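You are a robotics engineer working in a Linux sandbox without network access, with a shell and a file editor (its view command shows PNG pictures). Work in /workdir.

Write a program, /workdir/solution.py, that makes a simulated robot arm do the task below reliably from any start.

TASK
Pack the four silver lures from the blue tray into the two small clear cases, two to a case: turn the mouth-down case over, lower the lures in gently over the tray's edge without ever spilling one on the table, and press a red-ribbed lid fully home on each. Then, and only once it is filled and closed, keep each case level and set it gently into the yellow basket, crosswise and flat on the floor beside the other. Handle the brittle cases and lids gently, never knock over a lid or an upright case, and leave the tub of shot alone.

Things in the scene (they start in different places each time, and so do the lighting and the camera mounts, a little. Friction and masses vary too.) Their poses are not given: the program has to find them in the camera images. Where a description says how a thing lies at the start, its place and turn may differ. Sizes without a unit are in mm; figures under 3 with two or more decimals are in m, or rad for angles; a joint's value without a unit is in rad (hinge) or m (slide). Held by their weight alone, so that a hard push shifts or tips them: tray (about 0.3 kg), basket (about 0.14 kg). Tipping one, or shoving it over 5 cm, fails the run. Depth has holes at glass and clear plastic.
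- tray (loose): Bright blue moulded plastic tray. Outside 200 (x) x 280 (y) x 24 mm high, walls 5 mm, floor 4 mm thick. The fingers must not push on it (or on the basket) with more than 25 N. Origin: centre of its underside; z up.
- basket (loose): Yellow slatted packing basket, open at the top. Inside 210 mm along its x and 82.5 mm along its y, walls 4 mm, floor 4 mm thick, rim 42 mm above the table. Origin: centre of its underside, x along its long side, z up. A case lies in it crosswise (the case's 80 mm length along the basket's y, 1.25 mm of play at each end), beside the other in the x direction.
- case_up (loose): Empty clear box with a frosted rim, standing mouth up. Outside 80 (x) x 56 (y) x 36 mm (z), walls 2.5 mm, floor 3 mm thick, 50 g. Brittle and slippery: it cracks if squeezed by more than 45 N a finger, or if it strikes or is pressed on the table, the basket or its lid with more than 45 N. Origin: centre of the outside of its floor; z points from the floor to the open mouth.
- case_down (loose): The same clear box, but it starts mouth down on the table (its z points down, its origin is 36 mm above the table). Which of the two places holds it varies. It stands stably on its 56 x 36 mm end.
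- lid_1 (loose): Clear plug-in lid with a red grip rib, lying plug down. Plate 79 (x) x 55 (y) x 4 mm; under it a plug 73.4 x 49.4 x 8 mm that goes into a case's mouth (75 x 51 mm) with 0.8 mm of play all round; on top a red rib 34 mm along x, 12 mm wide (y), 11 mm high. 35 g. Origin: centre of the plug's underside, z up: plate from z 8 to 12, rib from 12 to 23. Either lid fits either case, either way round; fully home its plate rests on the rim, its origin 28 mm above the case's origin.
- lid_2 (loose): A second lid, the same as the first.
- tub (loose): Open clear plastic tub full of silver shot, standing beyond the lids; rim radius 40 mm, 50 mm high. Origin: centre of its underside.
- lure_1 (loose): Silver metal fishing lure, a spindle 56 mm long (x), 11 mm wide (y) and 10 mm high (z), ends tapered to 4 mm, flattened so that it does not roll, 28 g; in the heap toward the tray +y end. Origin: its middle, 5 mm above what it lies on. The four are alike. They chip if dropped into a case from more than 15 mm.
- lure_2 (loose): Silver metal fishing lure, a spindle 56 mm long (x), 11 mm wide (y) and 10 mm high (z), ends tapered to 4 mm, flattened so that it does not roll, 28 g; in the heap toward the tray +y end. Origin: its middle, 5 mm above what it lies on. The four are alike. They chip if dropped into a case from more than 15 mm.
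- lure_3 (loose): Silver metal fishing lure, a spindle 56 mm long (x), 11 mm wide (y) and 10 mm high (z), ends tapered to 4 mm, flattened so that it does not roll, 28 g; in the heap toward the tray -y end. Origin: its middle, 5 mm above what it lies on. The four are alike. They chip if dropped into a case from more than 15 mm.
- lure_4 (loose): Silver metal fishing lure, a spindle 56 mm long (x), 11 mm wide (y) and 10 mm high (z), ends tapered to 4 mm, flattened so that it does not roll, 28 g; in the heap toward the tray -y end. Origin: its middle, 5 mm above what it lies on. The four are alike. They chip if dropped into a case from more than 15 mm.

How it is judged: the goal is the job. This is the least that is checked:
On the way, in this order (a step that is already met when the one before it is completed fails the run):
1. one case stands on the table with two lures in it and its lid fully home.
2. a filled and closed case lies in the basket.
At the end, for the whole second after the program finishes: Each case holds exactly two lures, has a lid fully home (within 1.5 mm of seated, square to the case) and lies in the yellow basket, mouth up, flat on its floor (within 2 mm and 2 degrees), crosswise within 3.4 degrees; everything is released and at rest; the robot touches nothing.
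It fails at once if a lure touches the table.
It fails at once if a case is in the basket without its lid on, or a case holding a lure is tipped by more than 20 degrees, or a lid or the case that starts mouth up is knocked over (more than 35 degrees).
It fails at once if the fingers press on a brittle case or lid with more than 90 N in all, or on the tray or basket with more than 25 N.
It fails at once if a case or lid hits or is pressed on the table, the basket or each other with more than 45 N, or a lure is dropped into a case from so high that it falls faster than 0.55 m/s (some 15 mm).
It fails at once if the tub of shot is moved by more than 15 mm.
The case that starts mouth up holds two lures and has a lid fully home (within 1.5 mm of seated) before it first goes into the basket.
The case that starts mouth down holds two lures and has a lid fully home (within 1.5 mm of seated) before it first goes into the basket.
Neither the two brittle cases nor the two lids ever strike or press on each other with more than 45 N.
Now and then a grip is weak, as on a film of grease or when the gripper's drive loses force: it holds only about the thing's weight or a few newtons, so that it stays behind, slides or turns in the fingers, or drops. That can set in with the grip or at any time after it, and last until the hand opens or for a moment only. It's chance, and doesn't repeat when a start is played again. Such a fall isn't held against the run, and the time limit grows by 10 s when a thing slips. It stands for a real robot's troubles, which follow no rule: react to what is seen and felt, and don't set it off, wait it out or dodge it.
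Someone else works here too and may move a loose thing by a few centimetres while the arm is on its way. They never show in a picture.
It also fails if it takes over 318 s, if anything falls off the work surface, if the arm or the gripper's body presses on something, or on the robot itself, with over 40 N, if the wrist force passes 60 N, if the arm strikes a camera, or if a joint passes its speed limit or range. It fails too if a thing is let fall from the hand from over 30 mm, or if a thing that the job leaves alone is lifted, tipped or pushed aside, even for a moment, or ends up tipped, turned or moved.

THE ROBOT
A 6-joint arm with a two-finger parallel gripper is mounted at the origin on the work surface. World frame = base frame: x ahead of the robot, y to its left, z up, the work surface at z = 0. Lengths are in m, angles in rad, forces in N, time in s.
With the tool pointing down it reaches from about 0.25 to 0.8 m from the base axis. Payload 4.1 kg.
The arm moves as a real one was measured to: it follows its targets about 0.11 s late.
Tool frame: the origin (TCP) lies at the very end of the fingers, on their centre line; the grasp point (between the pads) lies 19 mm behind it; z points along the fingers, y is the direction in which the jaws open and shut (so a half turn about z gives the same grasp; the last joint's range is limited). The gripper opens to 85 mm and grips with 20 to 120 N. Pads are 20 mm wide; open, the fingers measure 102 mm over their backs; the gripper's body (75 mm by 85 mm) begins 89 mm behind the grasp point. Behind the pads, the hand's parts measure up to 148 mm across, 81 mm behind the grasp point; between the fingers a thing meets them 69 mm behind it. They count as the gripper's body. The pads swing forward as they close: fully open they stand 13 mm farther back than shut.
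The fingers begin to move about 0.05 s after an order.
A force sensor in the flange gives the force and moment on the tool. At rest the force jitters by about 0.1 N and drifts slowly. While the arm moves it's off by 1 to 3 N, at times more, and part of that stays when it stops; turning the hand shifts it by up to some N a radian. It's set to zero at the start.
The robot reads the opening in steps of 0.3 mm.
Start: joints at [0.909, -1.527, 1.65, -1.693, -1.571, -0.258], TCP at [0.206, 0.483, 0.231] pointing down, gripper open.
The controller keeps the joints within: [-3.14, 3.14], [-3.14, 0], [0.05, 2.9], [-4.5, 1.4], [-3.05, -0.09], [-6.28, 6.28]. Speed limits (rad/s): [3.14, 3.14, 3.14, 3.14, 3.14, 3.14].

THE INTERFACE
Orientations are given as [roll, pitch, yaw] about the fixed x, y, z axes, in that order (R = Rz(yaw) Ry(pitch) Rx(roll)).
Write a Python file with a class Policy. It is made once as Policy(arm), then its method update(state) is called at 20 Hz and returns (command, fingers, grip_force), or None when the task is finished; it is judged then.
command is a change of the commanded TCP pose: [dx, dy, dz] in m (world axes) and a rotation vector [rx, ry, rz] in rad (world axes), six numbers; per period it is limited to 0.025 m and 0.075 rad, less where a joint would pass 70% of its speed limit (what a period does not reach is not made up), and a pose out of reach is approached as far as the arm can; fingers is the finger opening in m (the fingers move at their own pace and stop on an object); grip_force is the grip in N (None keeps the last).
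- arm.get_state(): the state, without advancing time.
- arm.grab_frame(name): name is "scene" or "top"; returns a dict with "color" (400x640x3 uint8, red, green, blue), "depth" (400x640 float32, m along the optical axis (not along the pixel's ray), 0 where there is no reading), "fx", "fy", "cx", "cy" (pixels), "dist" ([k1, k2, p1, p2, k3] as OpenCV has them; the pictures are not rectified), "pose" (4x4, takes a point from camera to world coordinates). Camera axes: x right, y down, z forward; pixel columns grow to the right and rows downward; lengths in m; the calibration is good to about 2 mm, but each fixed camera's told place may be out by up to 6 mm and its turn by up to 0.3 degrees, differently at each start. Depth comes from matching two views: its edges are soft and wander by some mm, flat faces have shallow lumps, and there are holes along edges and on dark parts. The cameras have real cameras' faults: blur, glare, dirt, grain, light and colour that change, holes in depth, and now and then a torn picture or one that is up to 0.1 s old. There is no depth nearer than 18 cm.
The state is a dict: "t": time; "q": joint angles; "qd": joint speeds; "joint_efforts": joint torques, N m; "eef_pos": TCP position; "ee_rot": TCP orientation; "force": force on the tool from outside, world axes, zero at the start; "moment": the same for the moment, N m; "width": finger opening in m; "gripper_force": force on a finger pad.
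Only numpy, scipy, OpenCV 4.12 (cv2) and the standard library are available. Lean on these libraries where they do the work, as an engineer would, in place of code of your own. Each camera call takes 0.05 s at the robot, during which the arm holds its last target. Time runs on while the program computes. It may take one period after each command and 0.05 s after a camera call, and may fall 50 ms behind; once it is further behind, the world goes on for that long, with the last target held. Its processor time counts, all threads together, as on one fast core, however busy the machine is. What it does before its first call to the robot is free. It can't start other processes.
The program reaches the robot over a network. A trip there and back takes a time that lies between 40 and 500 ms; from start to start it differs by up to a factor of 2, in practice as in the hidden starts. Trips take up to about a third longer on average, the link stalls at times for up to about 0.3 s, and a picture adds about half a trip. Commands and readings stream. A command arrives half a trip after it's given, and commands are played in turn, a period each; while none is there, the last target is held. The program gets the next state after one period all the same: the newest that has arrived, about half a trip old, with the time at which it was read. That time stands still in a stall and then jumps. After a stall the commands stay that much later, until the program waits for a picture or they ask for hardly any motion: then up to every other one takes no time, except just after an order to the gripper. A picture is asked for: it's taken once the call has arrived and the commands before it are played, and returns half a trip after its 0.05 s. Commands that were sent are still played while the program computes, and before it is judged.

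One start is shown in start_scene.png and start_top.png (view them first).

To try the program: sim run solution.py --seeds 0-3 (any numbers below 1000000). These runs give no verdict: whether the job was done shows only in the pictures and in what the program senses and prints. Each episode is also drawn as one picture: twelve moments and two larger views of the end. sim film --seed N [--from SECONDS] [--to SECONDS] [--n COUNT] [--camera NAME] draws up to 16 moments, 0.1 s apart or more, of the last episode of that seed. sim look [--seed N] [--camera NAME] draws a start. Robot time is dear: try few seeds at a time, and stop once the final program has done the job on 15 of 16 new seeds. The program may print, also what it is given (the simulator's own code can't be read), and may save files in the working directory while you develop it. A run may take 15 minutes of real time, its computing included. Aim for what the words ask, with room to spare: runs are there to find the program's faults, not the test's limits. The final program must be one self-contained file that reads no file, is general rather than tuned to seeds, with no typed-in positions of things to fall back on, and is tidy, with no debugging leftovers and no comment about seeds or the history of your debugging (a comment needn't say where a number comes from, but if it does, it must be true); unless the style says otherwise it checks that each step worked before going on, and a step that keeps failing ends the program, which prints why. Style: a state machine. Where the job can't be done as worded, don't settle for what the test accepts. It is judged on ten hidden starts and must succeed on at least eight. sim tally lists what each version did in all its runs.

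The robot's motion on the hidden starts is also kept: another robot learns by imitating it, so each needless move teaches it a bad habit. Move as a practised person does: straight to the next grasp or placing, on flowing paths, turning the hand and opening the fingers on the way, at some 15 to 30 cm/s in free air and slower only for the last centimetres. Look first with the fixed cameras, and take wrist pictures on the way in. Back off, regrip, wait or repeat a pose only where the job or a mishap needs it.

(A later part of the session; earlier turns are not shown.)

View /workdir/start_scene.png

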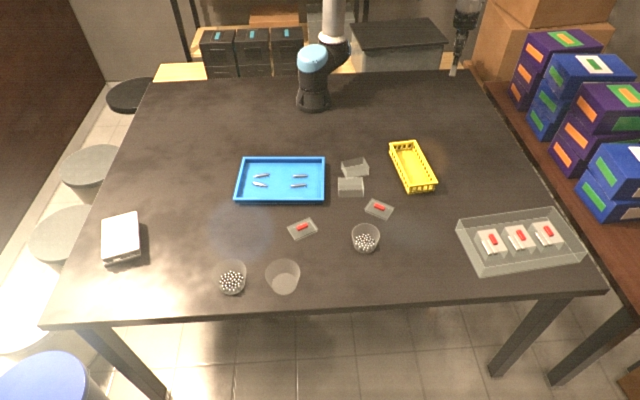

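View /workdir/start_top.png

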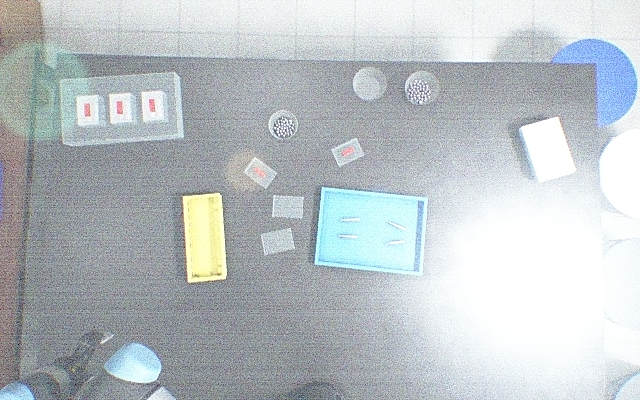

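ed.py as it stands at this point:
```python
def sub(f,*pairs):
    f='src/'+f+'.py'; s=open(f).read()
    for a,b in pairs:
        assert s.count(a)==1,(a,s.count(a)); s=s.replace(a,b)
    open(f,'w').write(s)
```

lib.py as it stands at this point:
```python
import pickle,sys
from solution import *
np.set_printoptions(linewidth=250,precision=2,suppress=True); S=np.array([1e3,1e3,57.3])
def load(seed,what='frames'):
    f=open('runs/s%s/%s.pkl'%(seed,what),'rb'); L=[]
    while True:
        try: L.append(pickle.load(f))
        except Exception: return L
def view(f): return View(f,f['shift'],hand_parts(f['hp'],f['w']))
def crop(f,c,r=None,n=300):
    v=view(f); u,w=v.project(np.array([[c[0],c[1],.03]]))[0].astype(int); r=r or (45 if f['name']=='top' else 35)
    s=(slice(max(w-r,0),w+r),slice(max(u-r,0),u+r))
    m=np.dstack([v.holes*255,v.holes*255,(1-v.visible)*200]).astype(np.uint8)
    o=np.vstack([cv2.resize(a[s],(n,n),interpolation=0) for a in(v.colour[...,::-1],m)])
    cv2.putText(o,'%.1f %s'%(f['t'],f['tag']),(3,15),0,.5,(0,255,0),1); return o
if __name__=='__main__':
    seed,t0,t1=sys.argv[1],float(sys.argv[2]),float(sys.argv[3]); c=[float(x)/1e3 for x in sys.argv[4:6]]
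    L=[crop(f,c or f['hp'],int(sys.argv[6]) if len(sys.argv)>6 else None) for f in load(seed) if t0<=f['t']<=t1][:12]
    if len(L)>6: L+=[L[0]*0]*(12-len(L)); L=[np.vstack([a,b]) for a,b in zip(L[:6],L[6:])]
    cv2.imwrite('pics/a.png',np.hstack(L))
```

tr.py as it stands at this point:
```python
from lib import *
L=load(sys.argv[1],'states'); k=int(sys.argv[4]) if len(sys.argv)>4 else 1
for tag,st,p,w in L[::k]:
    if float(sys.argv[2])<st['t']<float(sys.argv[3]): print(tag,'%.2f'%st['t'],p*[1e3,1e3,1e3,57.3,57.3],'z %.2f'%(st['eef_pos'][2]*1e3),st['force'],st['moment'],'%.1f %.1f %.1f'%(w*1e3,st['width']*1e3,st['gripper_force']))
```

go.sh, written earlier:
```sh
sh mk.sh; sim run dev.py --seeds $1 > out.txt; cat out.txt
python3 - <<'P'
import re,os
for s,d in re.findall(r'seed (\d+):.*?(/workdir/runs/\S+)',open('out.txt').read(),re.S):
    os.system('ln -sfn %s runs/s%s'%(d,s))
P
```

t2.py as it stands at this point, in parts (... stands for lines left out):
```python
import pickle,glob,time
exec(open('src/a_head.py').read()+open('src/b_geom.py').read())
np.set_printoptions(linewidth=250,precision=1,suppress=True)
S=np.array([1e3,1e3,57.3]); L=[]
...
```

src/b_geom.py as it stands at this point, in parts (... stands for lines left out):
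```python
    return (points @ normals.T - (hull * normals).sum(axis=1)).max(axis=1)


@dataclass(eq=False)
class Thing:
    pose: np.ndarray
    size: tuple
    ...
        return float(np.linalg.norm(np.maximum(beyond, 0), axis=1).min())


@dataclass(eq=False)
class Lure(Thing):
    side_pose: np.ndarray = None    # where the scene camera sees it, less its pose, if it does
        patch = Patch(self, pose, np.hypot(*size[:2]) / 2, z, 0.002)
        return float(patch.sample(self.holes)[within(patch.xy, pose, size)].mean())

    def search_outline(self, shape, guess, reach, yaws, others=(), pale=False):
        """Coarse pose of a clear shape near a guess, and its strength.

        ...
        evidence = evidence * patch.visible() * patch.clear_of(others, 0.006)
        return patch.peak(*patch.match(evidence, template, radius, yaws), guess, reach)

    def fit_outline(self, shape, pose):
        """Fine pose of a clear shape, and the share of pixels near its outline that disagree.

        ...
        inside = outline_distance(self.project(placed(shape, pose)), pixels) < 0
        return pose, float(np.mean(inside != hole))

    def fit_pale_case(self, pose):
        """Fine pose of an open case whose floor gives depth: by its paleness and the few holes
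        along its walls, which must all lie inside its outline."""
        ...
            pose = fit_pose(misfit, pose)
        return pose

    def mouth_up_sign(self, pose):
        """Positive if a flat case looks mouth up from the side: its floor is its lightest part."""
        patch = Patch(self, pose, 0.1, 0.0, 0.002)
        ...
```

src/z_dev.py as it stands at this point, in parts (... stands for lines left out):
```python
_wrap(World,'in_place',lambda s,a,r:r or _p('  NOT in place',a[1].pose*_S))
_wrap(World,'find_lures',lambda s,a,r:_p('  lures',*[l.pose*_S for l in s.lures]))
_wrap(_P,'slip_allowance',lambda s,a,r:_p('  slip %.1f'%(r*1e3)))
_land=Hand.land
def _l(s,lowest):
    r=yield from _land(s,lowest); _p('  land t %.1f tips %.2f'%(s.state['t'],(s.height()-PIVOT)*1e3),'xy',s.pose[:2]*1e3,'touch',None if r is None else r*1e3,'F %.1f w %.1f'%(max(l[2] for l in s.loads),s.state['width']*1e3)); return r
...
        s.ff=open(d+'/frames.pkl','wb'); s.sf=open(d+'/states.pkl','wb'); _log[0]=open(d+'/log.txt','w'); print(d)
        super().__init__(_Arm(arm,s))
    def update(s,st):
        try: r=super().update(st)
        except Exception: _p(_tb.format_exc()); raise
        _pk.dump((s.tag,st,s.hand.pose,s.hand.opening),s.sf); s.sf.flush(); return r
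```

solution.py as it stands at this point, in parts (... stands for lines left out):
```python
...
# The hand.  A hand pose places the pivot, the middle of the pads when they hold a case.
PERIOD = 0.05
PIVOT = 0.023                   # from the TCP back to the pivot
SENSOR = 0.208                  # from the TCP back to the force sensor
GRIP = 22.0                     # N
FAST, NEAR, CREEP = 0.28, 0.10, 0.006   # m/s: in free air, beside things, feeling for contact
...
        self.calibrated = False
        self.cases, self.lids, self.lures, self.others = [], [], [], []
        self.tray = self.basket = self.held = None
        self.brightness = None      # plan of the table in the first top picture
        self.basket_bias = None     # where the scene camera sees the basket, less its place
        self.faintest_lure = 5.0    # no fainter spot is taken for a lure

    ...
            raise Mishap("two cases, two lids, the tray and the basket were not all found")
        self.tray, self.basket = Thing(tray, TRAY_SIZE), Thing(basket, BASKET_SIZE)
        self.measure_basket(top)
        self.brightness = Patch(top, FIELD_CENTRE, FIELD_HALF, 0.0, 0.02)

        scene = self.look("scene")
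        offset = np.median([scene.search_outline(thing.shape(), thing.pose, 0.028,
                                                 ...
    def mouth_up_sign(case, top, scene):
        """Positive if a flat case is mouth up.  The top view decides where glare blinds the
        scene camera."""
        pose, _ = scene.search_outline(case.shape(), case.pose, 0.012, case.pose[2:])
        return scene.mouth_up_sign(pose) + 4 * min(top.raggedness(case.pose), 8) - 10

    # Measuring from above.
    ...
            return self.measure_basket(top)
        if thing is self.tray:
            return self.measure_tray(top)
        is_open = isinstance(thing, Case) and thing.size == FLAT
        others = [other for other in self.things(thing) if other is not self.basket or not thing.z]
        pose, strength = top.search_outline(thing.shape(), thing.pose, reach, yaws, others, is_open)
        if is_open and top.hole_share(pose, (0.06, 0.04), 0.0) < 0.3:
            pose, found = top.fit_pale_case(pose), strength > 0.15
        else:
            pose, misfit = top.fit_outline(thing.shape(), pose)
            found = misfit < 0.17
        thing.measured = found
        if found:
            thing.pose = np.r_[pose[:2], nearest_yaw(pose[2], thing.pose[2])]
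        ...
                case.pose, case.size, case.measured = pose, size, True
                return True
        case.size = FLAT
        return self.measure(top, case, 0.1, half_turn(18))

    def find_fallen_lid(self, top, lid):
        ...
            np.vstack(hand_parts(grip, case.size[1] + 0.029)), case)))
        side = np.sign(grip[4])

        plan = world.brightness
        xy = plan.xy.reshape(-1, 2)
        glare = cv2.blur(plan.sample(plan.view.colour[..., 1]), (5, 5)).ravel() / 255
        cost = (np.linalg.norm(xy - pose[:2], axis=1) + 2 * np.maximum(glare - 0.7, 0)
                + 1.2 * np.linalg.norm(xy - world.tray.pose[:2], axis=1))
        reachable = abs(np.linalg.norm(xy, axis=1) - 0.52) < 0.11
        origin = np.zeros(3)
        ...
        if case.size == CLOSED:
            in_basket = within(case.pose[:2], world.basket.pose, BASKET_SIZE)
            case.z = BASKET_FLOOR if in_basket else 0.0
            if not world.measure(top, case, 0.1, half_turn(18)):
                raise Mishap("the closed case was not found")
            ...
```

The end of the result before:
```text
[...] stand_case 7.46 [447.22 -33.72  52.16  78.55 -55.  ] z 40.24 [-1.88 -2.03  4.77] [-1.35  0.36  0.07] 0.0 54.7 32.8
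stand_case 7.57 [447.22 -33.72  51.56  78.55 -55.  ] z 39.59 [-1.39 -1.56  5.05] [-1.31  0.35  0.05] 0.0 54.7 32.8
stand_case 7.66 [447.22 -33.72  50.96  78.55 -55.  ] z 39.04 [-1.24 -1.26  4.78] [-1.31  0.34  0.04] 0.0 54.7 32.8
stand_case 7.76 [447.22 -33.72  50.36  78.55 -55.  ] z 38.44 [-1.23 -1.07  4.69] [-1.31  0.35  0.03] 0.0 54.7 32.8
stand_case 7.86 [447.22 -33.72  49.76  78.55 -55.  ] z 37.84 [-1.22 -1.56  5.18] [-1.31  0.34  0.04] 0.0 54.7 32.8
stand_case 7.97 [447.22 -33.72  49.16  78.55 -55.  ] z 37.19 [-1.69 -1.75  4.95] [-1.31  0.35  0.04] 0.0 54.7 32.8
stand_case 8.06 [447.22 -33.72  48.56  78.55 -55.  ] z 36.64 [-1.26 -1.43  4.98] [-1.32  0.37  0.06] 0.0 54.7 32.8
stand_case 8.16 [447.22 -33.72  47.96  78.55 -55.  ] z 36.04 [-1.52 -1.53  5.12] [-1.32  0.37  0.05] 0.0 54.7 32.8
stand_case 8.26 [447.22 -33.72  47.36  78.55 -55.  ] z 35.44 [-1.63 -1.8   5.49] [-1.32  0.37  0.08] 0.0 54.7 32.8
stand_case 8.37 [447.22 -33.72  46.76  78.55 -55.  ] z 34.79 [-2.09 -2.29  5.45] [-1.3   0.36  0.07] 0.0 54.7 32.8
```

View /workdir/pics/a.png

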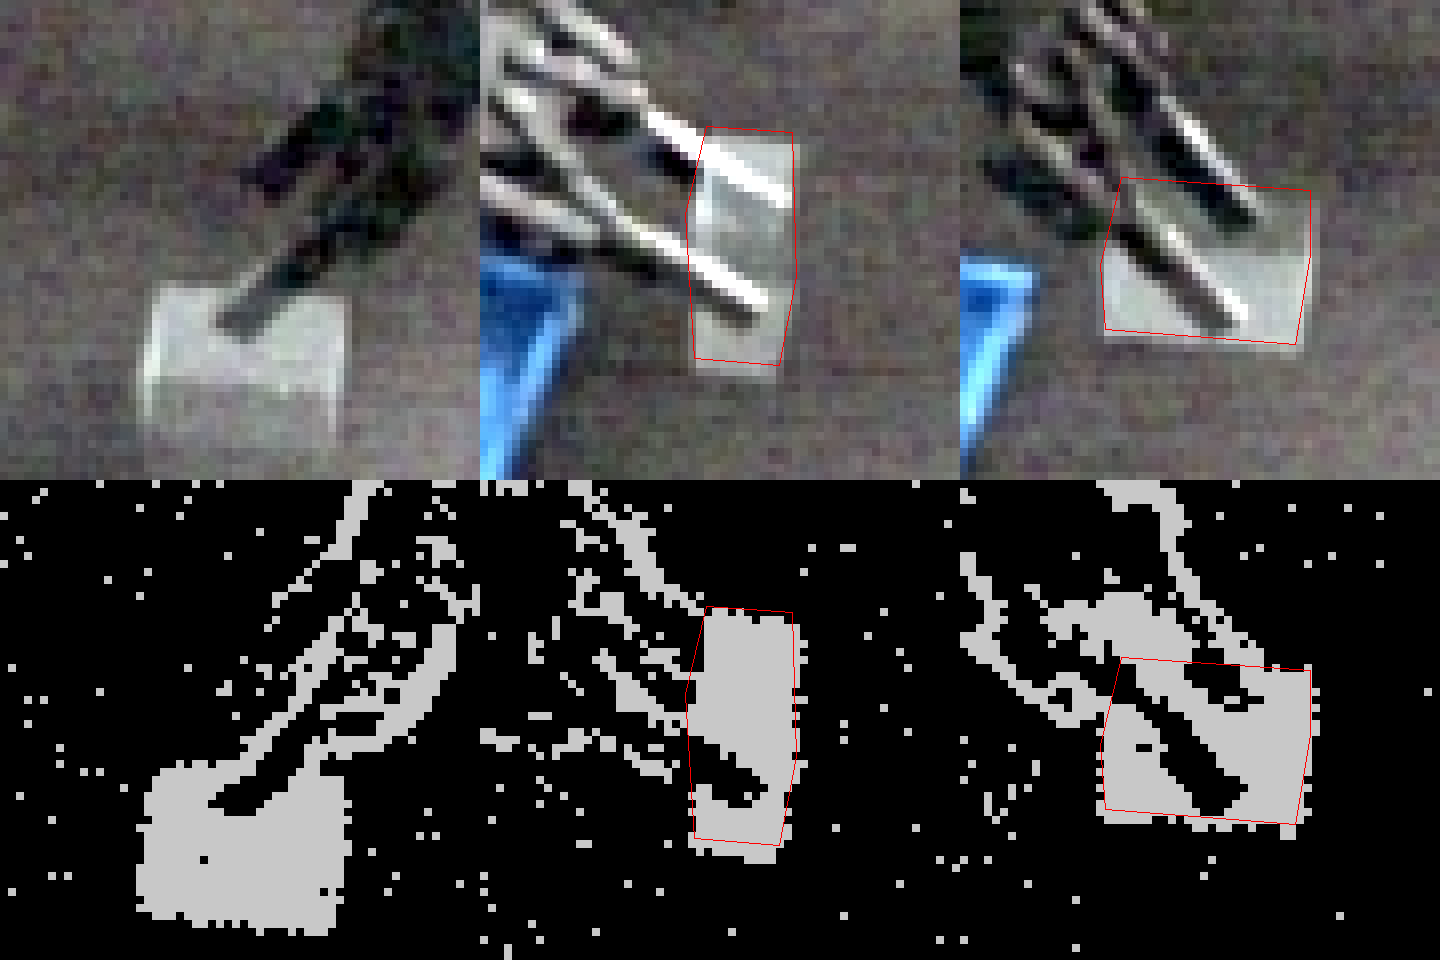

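```bash
cd /workdir; python3 - <<'E'
from ed import sub
s=open('src/b_geom.py').read()
a=s.index("    def search_outline("); b=s.index("    def fit_outline(")
s=s[:a]+'''    def search_outline(self, shape, guess, reach, yaws, others=(), walls_only=False):
        """Coarse pose of a clear shape near a guess, and its strength."""
        def template(offsets, yaw):
            corners = placed(shape, np.r_[guess[:2], yaw])
            scale = self.eye[2] / (self.eye[2] - corners[:, 2:])
            shadow = self.eye[:2] + (corners[:, :2] - self.eye[:2]) * scale - guess[:2]
            d = outline_distance(shadow, offsets)
            if walls_only:
                return contrast(wall_cover(shadow, offsets, 0.0015), abs(abs(d) - 0.012) < 0.004)
            return contrast((d < 0) & (d > -0.012), (d > 0) & (d < 0.012))

        radius = 0.065 + 1.1 * shape[:, 2].max()
        patch = Patch(self, guess, reach + radius, 0.0, 0.003)
        evidence = patch.sample(self.holes) * patch.visible() * patch.clear_of(others, 0.006)
        return patch.peak(*patch.match(evidence, template, radius, yaws), guess, reach)

'''+s[b:]
a=s.index("    def fit_pale_case("); b=s.index("    def mouth_up_sign(")
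s=s[:a]+'''    def fit_walls(self, pose):
        """Fine pose of an open case whose floor leaves no hole, by the thin lines that its walls
        leave, and the share of those lines that is missing."""
        shape = box(*FLAT)
        for softness in (1.0, 0.5, 0.2):
            corners = self.project(placed(shape, pose))
            pixels, _ = self.pixels_near(corners, 6.0)
            pixels = pixels[mouth_distance(corners, pixels) > -3 * softness]
            hole = self.holes[pixels[:, 1], pixels[:, 0]]
            pose = fit_pose(lambda p: wall_cover(self.project(placed(shape, p)), pixels, softness)
                            - hole, pose)
        cover = wall_cover(self.project(placed(shape, pose)), pixels, 0.05)
        return pose, 1 - float(cover @ hole / max(cover.sum(), 10))

'''+s[b:]
s=s.replace('''@dataclass(eq=False)
class Thing:''','''def mouth_distance(corners, points):
    """Signed distance from the part of a box's image in which its top and bottom overlap."""
    return np.maximum(outline_distance(corners[::2], points),
                      outline_distance(corners[1::2], points))


def wall_cover(corners, points, softness):
    """How far each point is covered by the four walls in a box's image, 0 to 1."""
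    return (expit(-outline_distance(corners, points) / softness)
            - expit(-mouth_distance(corners, points) / softness))


@dataclass(eq=False)
class Thing:''')
open('src/b_geom.py','w').write(s)
sub('a_head',("SENSOR = 0.208                  # from the TCP back to the force sensor","SENSOR = 0.308                  # from the TCP back to where moments are taken"),("3.5, 15.0","3.5, 20.0"))
sub('d_world',('''        is_open = isinstance(thing, Case) and thing.size == FLAT
''',''),('''yaws, others, is_open)
        if is_open and top.hole_share(pose, (0.06, 0.04), 0.0) < 0.3:
            pose, found = top.fit_pale_case(pose), strength > 0.15
        else:
            pose, misfit = top.fit_outline(thing.shape(), pose)
            found = misfit < 0.17
''','''yaws, others)
        found = False
        if strength > 0.5:
            pose, misfit = top.fit_outline(thing.shape(), pose)
            found = misfit < 0.17
        if not found and thing.size == FLAT:
            pose, _ = top.search_outline(thing.shape(), thing.pose, reach, yaws, others, True)
            pose, missing = top.fit_walls(pose)
            found = missing < 0.45
'''),('''        pose, _ = scene.search_outline(case.shape(), case.pose, 0.012, case.pose[2:])
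''','''        if top.hole_share(case.pose, (0.06, 0.04), 0.0) < 0.6:
            return 100.0        # a floor leaves no hole only when it lies on the table
        pose, _ = scene.search_outline(case.shape(), case.pose, 0.012, case.pose[2:])
'''),("top, case, 0.1, half_turn(18))","top, case, 0.1, half_turn(30))"),
("""        self.brightness = None      # plan of the table in the first top picture
""",""),("""        self.brightness = Patch(top, FIELD_CENTRE, FIELD_HALF, 0.0, 0.02)
""",""))
sub('e_policy',('''        plan = world.brightness
        xy = plan.xy.reshape(-1, 2)
        glare = cv2.blur(plan.sample(plan.view.colour[..., 1]), (5, 5)).ravel() / 255
        cost = (np.linalg.norm(xy - pose[:2], axis=1) + 2 * np.maximum(glare - 0.7, 0)
''','''        xy = FIELD_CENTRE + grid(*(np.arange(-half, half, 0.02) for half in FIELD_HALF), [0])[:, :2]
        cost = (np.linalg.norm(xy - pose[:2], axis=1)
'''))
sub('z_dev',("_land=Hand.land","_wrap(View,'fit_walls',lambda s,a,r:_p('    walls %.2f'%r[1]))\n_land=Hand.land"),
("        try: r=super().update(st)\n","        if s.hand and s.hand.least_width and st['gripper_force']<15: _p('  weak %.2f w %.1f f %.1f'%(st['t'],st['width']*1e3,st['gripper_force']))\n        try: r=super().update(st)\n"))
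E
time sh go.sh 0; cat runs/s0/log.txt
```

```text
seed 0: ran (96.94 s, 0.39 s of it while the program computed)
  peaks (forces smoothed over 0.04 s; joint_speed as a share of its limit): {'wrist_N': 17.08, 'joint_speed': 0.43}
  printed:
    /workdir/runs/1799220762_11456
    4.9 s, stand_case: it slipped from the fingers
    58.3 s, fit_lid: it slipped from the fingers
    Done: both cases are filled, closed and in the basket.
seed 0 drawn, picture: /workdir/pics/film_18_0.png
1 run
0.0 survey
  lures [ 515. -207.   60.] [ 473. -185.   80.] [ 477. -325.   80.] [ 433. -315.   70.]
  correct [-5.  0.]
0.5 stand_case
  weak 4.53 w 55.8 f 6.1
  weak 4.57 w 56.0 f 1.7
  weak 4.62 w 56.0 f 1.6
  weak 4.67 w 56.0 f 1.4
  weak 4.72 w 56.0 f 1.5
  weak 4.77 w 55.8 f 1.8
  weak 4.83 w 55.8 f 1.9
  weak 4.88 w 55.3 f 1.7
  weak 4.92 w 47.8 f 0.0
  MISHAP 4.9 it slipped from the fingers
4.9 recover
6.8 stand_case
  slip 0.0
  land t 14.5 tips 18.67 xy [457.2 -33.7] touch [249.    3.4] F 25.4 w 55.0
14.8 lay_case
  slip 2.0
  land t 21.6 tips 3.73 xy [460. -20.] touch [162.4   8.1] F 19.2 w 55.0
21.9 pick_lure
    walls 0.15
  measure Case [460.1 -18.8  77.9] True
  correct [-0.1 -1.2]
  measure Case [627.5  72.1  75.8] True
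25.4 place_lure
  land t 30.5 tips 6.67 xy [636.7  69.8] touch None F 0.3 w 8.7
31.3 pick_lure
  measure Case [627.5  72.1  75.8] True
34.3 place_lure
  land t 38.9 tips 6.60 xy [618.3  74.5] touch None F -0.3 w 8.7
39.6 pick_lure
  measure Case [627.5  72.1  75.8] True
    walls 0.15
  measure Case [460.  -20.   77.9] True
42.5 place_lure
  land t 46.3 tips 6.58 xy [469.3 -22. ] touch None F 0.3 w 8.7
47.0 pick_lure
  measure Case [627.5  72.1  75.8] True
    walls 0.15
  measure Case [459.9 -20.   78. ] True
  measure Lid [674.6 -55.9 104.1] True
  measure Lid [525.2 183.9  65.8] True
  measure Thing [554.8 340.5   2.9] True
49.9 place_lure
  land t 54.6 tips 6.59 xy [450.7 -18.1] touch None F 0.8 w 8.7
55.3 pick_lid
  measure Case [627.5  72.1  75.8] True
    walls 0.15
  measure Case [460.  -20.   77.9] True
57.9 fit_lid
  weak 58.07 w 11.8 f 1.7
  weak 58.12 w 11.8 f 1.2
  weak 58.17 w 11.8 f 0.6
  weak 58.23 w 11.8 f 0.5
  weak 58.27 w 11.3 f 0.0
  weak 58.32 w 2.1 f 0.0
  MISHAP 58.3 it slipped from the fingers
58.3 recover
  measure Lid [674.2 -56.  103.8] True
60.4 pick_lid
  measure Case [627.5  72.1  75.8] True
    walls 0.14
  measure Case [460.  -20.   77.9] True
63.4 fit_lid
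  land t 67.3 tips 47.13 xy [627.5  72.1] touch None F 0.5 w 10.0
  land t 68.7 tips 41.16 xy [627.5  72.1] touch [19.7 -9.9] F 7.3 w 10.0
69.2 pick_case
  measure Thing [554.6 340.6   2.8] True
70.3 pack_case
  slip 2.0
  land t 74.6 tips 52.09 xy [593.6 342.5] touch None F -0.3 w 54.5
  land t 77.2 tips 16.31 xy [593.6 342.5] touch [ -4.2 -16.9] F 7.9 w 54.5
    walls 0.14
  measure Case [460.  -20.   77.9] True
77.4 pick_lid
80.4 fit_lid
  land t 84.2 tips 47.15 xy [460. -20.] touch None F 0.2 w 10.0
  land t 85.6 tips 41.25 xy [460. -20.] touch [14.2  9.1] F 12.5 w 10.0
86.1 pick_case
  measure Thing [551.6 340.4   2.8] True
87.2 pack_case
  slip 0.0
  land t 91.6 tips 52.13 xy [512.7 338.5] touch None F -0.5 w 54.7
  land t 94.2 tips 16.19 xy [512.7 338.5] touch [ 14.  -11.3] F 10.2 w 54.7
94.4 finish

real	2m41.556s
user	0m0.106s
sys	0m0.042s
```

View /workdir/pics/film_18_0.png

```bash
cd /workdir; python3 lib.py 0 55 95 553 340 60;  python3 tr.py 0 21.5 40 3 | cut -c1-200
```

View /workdir/pics/a.png

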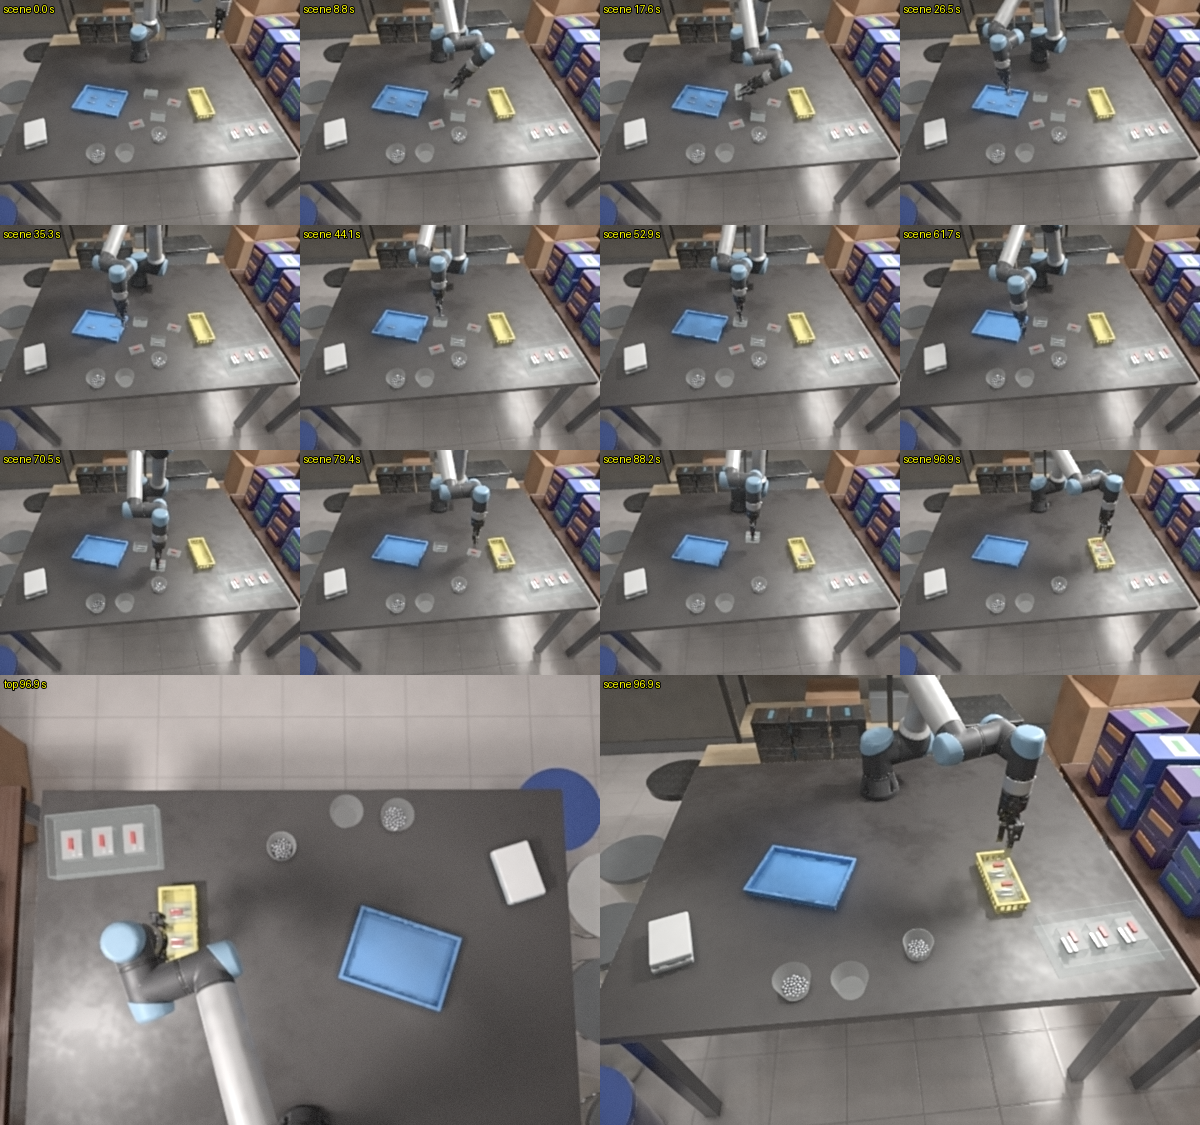

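```text
lay_case 21.57 [460.   -20.    26.69  78.55 -35.  ] z 7.89 [-1.23  0.53  6.04] [-0.33  0.15 -0.01] 78.0 55.0 25.9
lay_case 21.73 [460.   -20.    26.69  78.55 -35.  ] z 7.87 [-1.66  0.05  3.71] [-0.85  0.28  0.05] 78.0 59.6 0.0
pick_lure 21.88 [460.   -20.    27.05  78.55 -35.  ] z 7.85 [-1.64  0.08  3.06] [-0.86  0.26  0.06] 78.0 77.9 0.0
pick_lure 22.02 [460.   -20.    38.67  78.55 -35.  ] z 7.97 [-1.47  0.29  3.32] [-0.88  0.26  0.03] 78.0 77.9 0.0
pick_lure 22.15 [459.76 -22.24  65.08  78.48 -34.74] z 11.85 [-1.77 -0.01  2.03] [-0.94  0.28  0.05] 78.0 77.9 0.0
pick_lure 22.15 [457.22 -45.65  78.26  77.8  -31.96] z 11.85 [-1.77 -0.01  2.03] [-0.94  0.28  0.05] 27.0 77.9 0.0
pick_lure 22.48 [452.81 -86.38  79.    76.62 -27.13] z 41.27 [-2.6   0.08  2.01] [-0.88  0.29  0.06] 27.0 77.9 0.0
pick_lure 22.62 [ 448.29 -128.13   79.     75.42  -22.17] z 55.03 [-1.97  0.77  3.16] [-0.67  0.22  0.04] 27.0 64.5 0.0
pick_lure 22.77 [ 443.77 -169.89   79.     74.21  -17.22] z 58.40 [-1.15 -0.18  2.44] [-0.7   0.21  0.02] 27.0 42.1 0.0
pick_lure 22.93 [ 439.24 -211.64   79.     73.    -12.26] z 57.79 [-2.27  2.45  2.6 ] [-0.59  0.24  0.02] 27.0 27.0 0.0
pick_lure 23.07 [ 434.72 -253.4    79.     71.79   -7.31] z 57.09 [-1.7  -0.3   2.86] [-0.49  0.22  0.03] 27.0 27.0 0.0
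pick_lure 23.23 [ 430.39 -293.35   79.     70.63   -2.57] z 56.53 [-1.09  1.41  1.51] [-0.31  0.14  0.01] 27.0 27.0 0.0
pick_lure 23.38 [ 428.21 -313.53   79.     70.05   -0.17] z 56.15 [-1.09  0.5   0.62] [-0.22  0.14  0.01] 27.0 27.0 0.0
pick_lure 23.53 [ 428.05 -315.01   78.73   70.01    0.  ] z 55.96 [-0.37  1.27 -0.48] [-0.15  0.07 -0.01] 27.0 27.0 0.0
pick_lure 24.06 [ 428.03 -315.37   70.03   70.01    0.  ] z 56.00 [-0.48  0.8  -1.1 ] [ 0.03  0.02 -0.  ] 27.0 27.0 0.0
pick_lure 24.38 [ 428.   -316.05   51.47   70.01    0.  ] z 55.99 [-0.47  0.86 -1.  ] [0.03 0.02 0.  ] 27.0 27.0 0.0
pick_lure 24.52 [ 427.99 -316.23   38.82   70.01    0.  ] z 54.20 [-1.03  0.83  0.63] [ 0.05  0.04 -0.  ] 27.0 27.0 0.0
pick_lure 24.67 [ 427.99 -316.23   31.05   70.01    0.  ] z 42.03 [-1.53  0.88  0.2 ] [0.03 0.04 0.  ] 27.0 27.0 0.0
pick_lure 24.82 [ 427.99 -316.23   29.5    70.01    0.  ] z 25.29 [-0.76  0.04 -0.82] [ 0.01  0.01 -0.01] 27.0 27.0 0.0
pick_lure 24.97 [ 427.99 -316.23   29.5    70.01    0.  ] z 13.74 [-0.58  0.21 -0.03] [ 0.01  0.02 -0.  ] 0.0 27.0 0.0
pick_lure 25.35 [ 427.99 -316.23   29.5    70.01    0.  ] z 6.65 [-1.16  0.84  1.6 ] [ 0.08  0.05 -0.01] 0.0 8.7 24.4
place_lure 25.49 [ 427.99 -316.23   32.48   70.01    0.  ] z 6.65 [-0.56  1.11  1.66] [ 0.08  0.05 -0.  ] 0.0 8.7 24.4
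place_lure 25.65 [ 427.99 -316.23   49.24   70.01    0.  ] z 7.97 [-0.49  0.43 -1.06] [ 0.01  0.02 -0.01] 0.0 8.7 24.2
place_lure 25.80 [ 428.7  -314.87   76.41   70.03    0.  ] z 19.27 [-1.12  0.29 -2.45] [ 0.    0.02 -0.01] 0.0 8.7 24.2
place_lure 25.95 [ 438.27 -296.71   91.75   70.3     0.  ] z 43.41 [-0.47 -0.86  0.25] [-0.09  0.08  0.  ] 0.0 8.7 24.2
place_lure 26.10 [ 457.04 -261.11   93.     70.82    0.  ] z 64.08 [-1.31 -1.54  1.64] [-0.17  0.13  0.01] 0.0 8.7 24.2
place_lure 26.24 [ 476.63 -223.96   93.     71.38    0.  ] z 69.53 [-1.9  -0.68  0.6 ] [-0.05  0.08  0.03] 0.0 8.7 24.2
place_lure 26.39 [ 496.21 -186.81   93.     71.93    0.  ] z 69.99 [-0.43 -1.    0.15] [-0.    0.06  0.  ] 0.0 8.7 24.2
place_lure 26.55 [ 515.8  -149.65   93.     72.48    0.  ] z 70.01 [-0.94  0.23 -0.99] [0.02 0.04 0.02] 0.0 8.7 24.2
place_lure 26.69 [ 535.39 -112.5    93.     73.03    0.  ] z 69.96 [-1.34  0.9  -0.7 ] [ 0.01  0.07 -0.  ] 0.0 8.7 24.2
place_lure 26.84 [554.97 -75.35  93.    73.59   0.  ] z 70.02 [-3.   -0.13 -0.33] [0.   0.04 0.  ] 0.0 8.7 24.2
place_lure 26.92 [574.56 -38.19  93.    74.14   0.  ] z 70.03 [-1.34  0.13 -1.21] [-0.03  0.06  0.01] 0.0 8.7 24.2
place_lure 27.14 [594.15  -1.04  93.    74.69   0.  ] z 70.05 [-0.56  1.13 -0.52] [ 0.19 -0.04  0.01] 0.0 8.7 24.2
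place_lure 27.29 [613.69  36.03  93.    75.24   0.  ] z 69.93 [-1.91 -1.6  -1.5 ] [-0.2   0.14  0.02] 0.0 8.7 24.2
place_lure 27.44 [628.82  64.74  93.    75.67   0.  ] z 70.07 [-1.54 -0.4  -0.46] [-0.02  0.06  0.02] 0.0 8.7 24.2
place_lure 27.59 [632.11  70.98  93.    75.76   0.  ] z 70.06 [-1.65  1.22 -0.02] [0.02 0.05 0.  ] 0.0 8.7 24.2
place_lure 28.02 [632.11  70.98  90.13  75.76   0.  ] z 69.92 [-1.68 -0.05 -0.35] [-0.    0.06  0.01] 0.0 8.7 24.2
place_lure 28.18 [632.11  70.98  78.    75.76   0.  ] z 68.56 [-1.67 -0.11 -0.34] [-0.02  0.05  0.01] 0.0 8.7 24.2
place_lure 28.32 [632.14  70.97  63.08  75.76   0.  ] z 60.48 [-0.99  0.22  1.01] [ 0.01  0.05 -0.01] 0.0 8.7 24.2
place_lure 28.42 [632.98  70.76  50.51  75.76   0.  ] z 52.05 [-2.26  0.45  0.42] [0.02 0.05 0.01] 0.0 8.7 24.2
place_lure 28.42 [634.99  70.25  41.44  75.76   0.  ] z 52.05 [-2.26  0.45  0.42] [0.02 0.05 0.01] 0.0 8.7 24.2
place_lure 28.77 [636.47  69.87  35.48  75.76   0.  ] z 34.87 [-1.29  1.51  0.9 ] [0.05 0.04 0.01] 0.0 8.7 24.2
place_lure 28.93 [636.72  69.81  34.5   75.76   0.  ] z 25.77 [-0.96 -0.07  0.21] [0.01 0.05 0.01] 0.0 8.7 24.2
place_lure 29.07 [636.72  69.81  34.5   75.76   0.  ] z 17.57 [-0.65  0.12 -0.28] [0.03 0.05 0.01] 0.0 8.7 24.2
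place_lure 29.23 [636.72  69.81  34.2   75.76   0.  ] z 12.46 [-1.84 -0.05 -0.81] [-0.01  0.06  0.02] 0.0 8.7 24.2
place_lure 29.38 [636.72  69.81  33.3   75.76   0.  ] z 11.50 [-1.39  0.42 -0.41] [0.02 0.04 0.  ] 0.0 8.7 24.2
place_lure 29.53 [636.72  69.81  32.68  75.76   0.  ] z 10.98 [-1.75  0.8  -0.63] [ 0.01  0.06 -0.  ] 0.0 8.7 24.2
place_lure 29.68 [636.72  69.81  31.95  75.76   0.  ] z 10.25 [-1.36  0.41 -0.75] [ 0.01  0.05 -0.  ] 0.0 8.7 24.2
place_lure 29.82 [636.72  69.81  31.26  75.76   0.  ] z 9.56 [-1.25  1.12 -0.08] [0.03 0.05 0.01] 0.0 8.7 24.2
place_lure 29.98 [636.72  69.81  30.55  75.76   0.  ] z 8.85 [-1.42  1.21 -0.01] [0.03 0.06 0.01] 0.0 8.7 24.2
place_lure 30.13 [636.72  69.81  29.78  75.76   0.  ] z 8.08 [-1.37  0.66  0.09] [0.03 0.05 0.  ] 0.0 8.7 24.2
place_lure 30.15 [636.72  69.81  29.69  75.76   0.  ] z 7.99 [-1.27  0.48  0.33] [0.03 0.05 0.01] 0.0 8.7 24.2
place_lure 30.43 [636.72  69.81  29.5   75.76   0.  ] z 6.81 [-0.6   0.63 -0.24] [ 0.03  0.04 -0.01] 0.0 8.7 24.2
place_lure 30.58 [636.72  69.81  29.5   75.76   0.  ] z 6.57 [-0.8   0.27 -0.25] [ 0.02  0.03 -0.02] 12.7 8.7 24.2
place_lure 30.73 [636.72  69.81  29.68  75.76   0.  ] z 6.50 [-0.54  0.38  0.33] [0.02 0.02 0.  ] 12.7 12.6 0.0
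place_lure 30.88 [636.42  69.89  35.87  75.76   0.  ] z 6.52 [-0.85  0.43  0.62] [0.02 0.05 0.  ] 12.7 12.8 0.0
place_lure 31.03 [633.87  70.53  51.6   75.76   0.  ] z 8.80 [-1.1  -0.25 -1.15] [-0.02  0.03 -0.01] 12.7 12.8 0.0
place_lure 31.18 [632.16  70.97  58.8   75.76   0.  ] z 19.42 [-0.72  0.78 -1.21] [ 0.01  0.01 -0.01] 12.7 12.8 0.0
pick_lure 31.32 [632.11  70.98  60.98  75.76   0.  ] z 32.34 [-1.27  0.36  0.27] [0.02 0.05 0.  ] 12.7 12.8 0.0
pick_lure 31.48 [628.9   63.63  73.63  75.35   0.  ] z 36.28 [-1.25  0.47 -0.49] [0.01 0.04 0.01] 27.0 12.8 0.0
pick_lure 31.62 [615.28  32.5   79.    73.59   0.  ] z 43.03 [-1.35  1.73 -0.07] [0.15 0.02 0.01] 27.0 14.1 0.0
pick_lure 31.77 [598.45  -5.98  79.    71.42   0.  ] z 53.64 [0.05 1.84 0.79] [ 0.17 -0.04  0.  ] 27.0 27.0 0.0
pick_lure 31.82 [581.62 -44.46  79.    69.25   0.  ] z 54.92 [0.33 2.14 0.55] [ 0.14 -0.   -0.03] 27.0 27.0 0.0
pick_lure 32.08 [564.79 -82.94  79.    67.08   0.  ] z 56.09 [ 0.55  2.41 -0.09] [ 0.26 -0.09  0.01] 27.0 27.0 0.0
pick_lure 32.23 [ 547.96 -121.42   79.     64.9     0.  ] z 56.01 [-0.49  1.07 -1.12] [ 0.07 -0.    0.  ] 27.0 27.0 0.0
pick_lure 32.38 [ 531.13 -159.9    79.     62.73    0.  ] z 56.03 [0.14 0.13 0.27] [ 0.02 -0.   -0.03] 27.0 27.0 0.0
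pick_lure 32.53 [ 515.9  -194.72   79.     60.77    0.  ] z 56.04 [ 0.54  0.95 -0.39] [ 0.02 -0.   -0.02] 27.0 27.0 0.0
pick_lure 32.67 [ 510.15 -207.87   79.     60.02    0.  ] z 56.04 [-0.32  0.78  0.62] [ 0.04  0.03 -0.01] 27.0 27.0 0.0
pick_lure 33.09 [ 509.99 -208.23   77.51   60.      0.  ] z 55.99 [0.92 0.64 0.16] [-0.    0.01 -0.01] 27.0 27.0 0.0
pick_lure 33.25 [ 509.99 -208.23   63.91   60.      0.  ] z 55.35 [1.06 0.77 0.55] [ 0.02 -0.01 -0.01] 27.0 27.0 0.0
pick_lure 33.39 [ 509.99 -208.23   46.52   60.      0.  ] z 47.38 [-0.51  0.58  1.82] [ 0.02  0.02 -0.01] 27.0 27.0 0.0
pick_lure 33.55 [ 509.99 -208.23   35.59   60.      0.  ] z 29.47 [ 0.65 -0.39 -0.68] [ 0.01 -0.01  0.01] 27.0 27.0 0.0
pick_lure 33.70 [ 509.99 -208.23   29.99   60.      0.  ] z 16.46 [1.   0.65 0.46] [ 0.02 -0.01 -0.01] 27.0 27.0 0.0
pick_lure 33.84 [ 509.99 -208.23   29.5    60.      0.  ] z 9.00 [ 1.11 -0.29  0.32] [ 0.01 -0.    0.01] 27.0 27.0 0.0
pick_lure 33.99 [ 509.99 -208.23   29.5    60.      0.  ] z 6.66 [ 0.52 -0.69 -0.1 ] [-0.   -0.01  0.  ] 0.0 27.0 0.0
place_lure 34.27 [ 509.99 -208.23   29.68   60.      0.  ] z 6.64 [ 0.5  -0.5   1.71] [ 0.   -0.03  0.  ] 0.0 8.7 24.4
place_lure 34.42 [ 509.99 -208.23   36.16   60.      0.  ] z 6.67 [ 0.44 -0.7   0.06] [-0.03 -0.02 -0.  ] 0.0 8.7 24.3
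place_lure 34.58 [ 509.99 -208.23   58.01   60.      0.  ] z 9.65 [ 0.51 -0.3  -1.19] [ 0.   -0.02 -0.01] 0.0 8.7 24.2
place_lure 34.73 [ 511.9  -203.46   83.83   60.27    0.  ] z 25.03 [ 0.77 -0.15 -1.66] [-0.01 -0.02 -0.01] 0.0 8.7 24.2
place_lure 34.88 [ 522.86 -176.13   92.8    61.8     0.  ] z 51.81 [-0.14 -0.16  0.3 ] [-0.17  0.04 -0.01] 0.0 8.7 24.2
place_lure 35.02 [ 538.39 -137.41   93.     63.97    0.  ] z 66.88 [-0.5  -1.11 -0.57] [-0.15  0.08  0.01] 0.0 8.7 24.2
place_lure 35.17 [554.02 -98.43  93.    66.15   0.  ] z 69.86 [-0.25 -1.16 -0.27] [-0.01  0.03  0.  ] 0.0 8.7 24.2
place_lure 35.33 [569.66 -59.45  93.    68.33   0.  ] z 69.93 [-0.12 -0.68  0.  ] [-0.03  0.02  0.  ] 0.0 8.7 24.2
place_lure 35.48 [585.29 -20.46  93.    70.51   0.  ] z 70.01 [-1.54 -0.78 -0.56] [-0.02  0.01  0.01] 0.0 8.7 24.2
place_lure 35.62 [600.93  18.52  93.    72.7    0.  ] z 70.02 [-0.22  0.13  0.31] [0.   0.03 0.01] 0.0 8.7 24.2
place_lure 35.78 [615.71  55.38  93.    74.76   0.  ] z 70.03 [-0.55  0.3  -0.96] [-0.    0.04  0.01] 0.0 8.7 24.2
place_lure 35.92 [622.53  72.38  93.    75.71   0.  ] z 70.04 [-1.5   1.07  0.03] [0.12 0.01 0.01] 0.0 8.7 24.2
place_lure 36.08 [622.9   73.32  92.82  75.76   0.  ] z 69.97 [-0.66  1.61 -0.22] [ 0.2  -0.03  0.01] 0.0 8.7 24.2
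place_lure 36.35 [622.9   73.32  87.01  75.76   0.  ] z 69.86 [-1.43  0.06 -0.76] [0.01 0.04 0.  ] 0.0 8.7 24.2
place_lure 36.50 [622.9   73.32  73.    75.76   0.  ] z 66.66 [-1.35  0.52  0.06] [ 0.02  0.05 -0.01] 0.0 8.7 24.2
place_lure 36.65 [622.72  73.36  58.43  75.76   0.  ] z 55.24 [-1.85  0.03 -0.59] [0.01 0.09 0.01] 0.0 8.7 24.2
place_lure 36.80 [621.06  73.78  47.38  75.76   0.  ] z 40.65 [-0.99  0.36  0.21] [0.   0.04 0.01] 0.0 8.7 24.2
place_lure 36.96 [618.87  74.34  40.29  75.76   0.  ] z 27.88 [-1.06  0.61  0.09] [0.02 0.03 0.01] 0.0 8.7 24.2
place_lure 37.10 [618.3   74.48  38.51  75.76   0.  ] z 19.97 [-1.01 -0.04  0.45] [0.01 0.08 0.01] 0.0 8.7 24.2
place_lure 37.25 [618.3   74.48  38.2   75.76   0.  ] z 16.01 [-1.08 -0.44 -0.07] [-0.    0.06  0.01] 0.0 8.7 24.2
place_lure 37.40 [618.3   74.48  37.3   75.76   0.  ] z 15.41 [-0.88 -0.3   0.24] [-0.01  0.05  0.03] 0.0 8.7 24.2
place_lure 37.56 [618.3   74.48  36.4   75.76   0.  ] z 14.60 [-0.93 -0.06  0.1 ] [0.01 0.04 0.  ] 0.0 8.7 24.2
place_lure 37.70 [618.3   74.48  35.5   75.76   0.  ] z 13.75 [-1.54 -0.4   0.  ] [-0.    0.06  0.02] 0.0 8.7 24.2
place_lure 37.85 [618.3   74.48  34.6   75.76   0.  ] z 12.85 [-1.36 -0.12  0.43] [ 0.    0.05 -0.01] 0.0 8.7 24.2
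place_lure 38.01 [618.3   74.48  33.7   75.76   0.  ] z 11.89 [-1.37  0.53 -0.08] [0.02 0.06 0.01] 0.0 8.7 24.2
place_lure 38.15 [618.3   74.48  32.8   75.76   0.  ] z 11.05 [-1.19 -0.24 -0.22] [-0.01  0.05  0.  ] 0.0 8.7 24.2
place_lure 38.31 [618.3   74.48  31.9   75.76   0.  ] z 10.10 [-0.31 -0.14 -0.52] [ 0.    0.03 -0.  ] 0.0 8.7 24.2
place_lure 38.46 [618.3   74.48  31.    75.76   0.  ] z 9.21 [-0.56  0.02  0.05] [0.01 0.04 0.  ] 0.0 8.7 24.2
place_lure 38.61 [618.3   74.48  30.1   75.76   0.  ] z 8.30 [-1.14  0.33 -0.34] [0.01 0.04 0.01] 0.0 8.7 24.2
place_lure 38.75 [618.3   74.48  29.5   75.76   0.  ] z 7.45 [-0.62  0.69 -0.53] [0.   0.04 0.  ] 0.0 8.7 24.2
place_lure 38.91 [618.3   74.48  29.5   75.76   0.  ] z 6.60 [-0.7   0.25 -0.53] [ 0.03  0.01 -0.  ] 12.7 8.7 24.2
place_lure 39.05 [618.3   74.48  29.68  75.76   0.  ] z 6.48 [-0.91  0.85  0.27] [ 0.05  0.09 -0.  ] 12.7 12.3 0.0
place_lure 39.21 [618.6   74.41  35.87  75.76   0.  ] z 6.58 [-1.09  0.94 -0.07] [ 0.04  0.04 -0.01] 12.7 12.8 0.0
place_lure 39.35 [621.15  73.76  51.6   75.76   0.  ] z 9.55 [-1.86  1.4  -1.22] [ 0.05  0.05 -0.01] 12.7 12.8 0.0
place_lure 39.51 [622.85  73.33  58.8   75.76   0.  ] z 22.81 [-2.03  1.08 -0.62] [ 0.04  0.07 -0.  ] 12.7 12.8 0.0
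pick_lure 39.65 [622.9   73.32  60.98  75.76   0.  ] z 33.52 [-1.56  0.67  0.34] [0.01 0.05 0.01] 12.7 12.8 0.0
pick_lure 39.81 [618.79  66.43  73.63  75.88   0.  ] z 36.78 [-1.5   0.36 -1.05] [ 0.03  0.04 -0.01] 27.0 12.8 0.0
pick_lure 39.96 [601.38  37.25  79.    76.35   0.  ] z 45.76 [-0.99  2.27 -0.6 ] [ 0.19 -0.04  0.  ] 27.0 18.8 0.0
```

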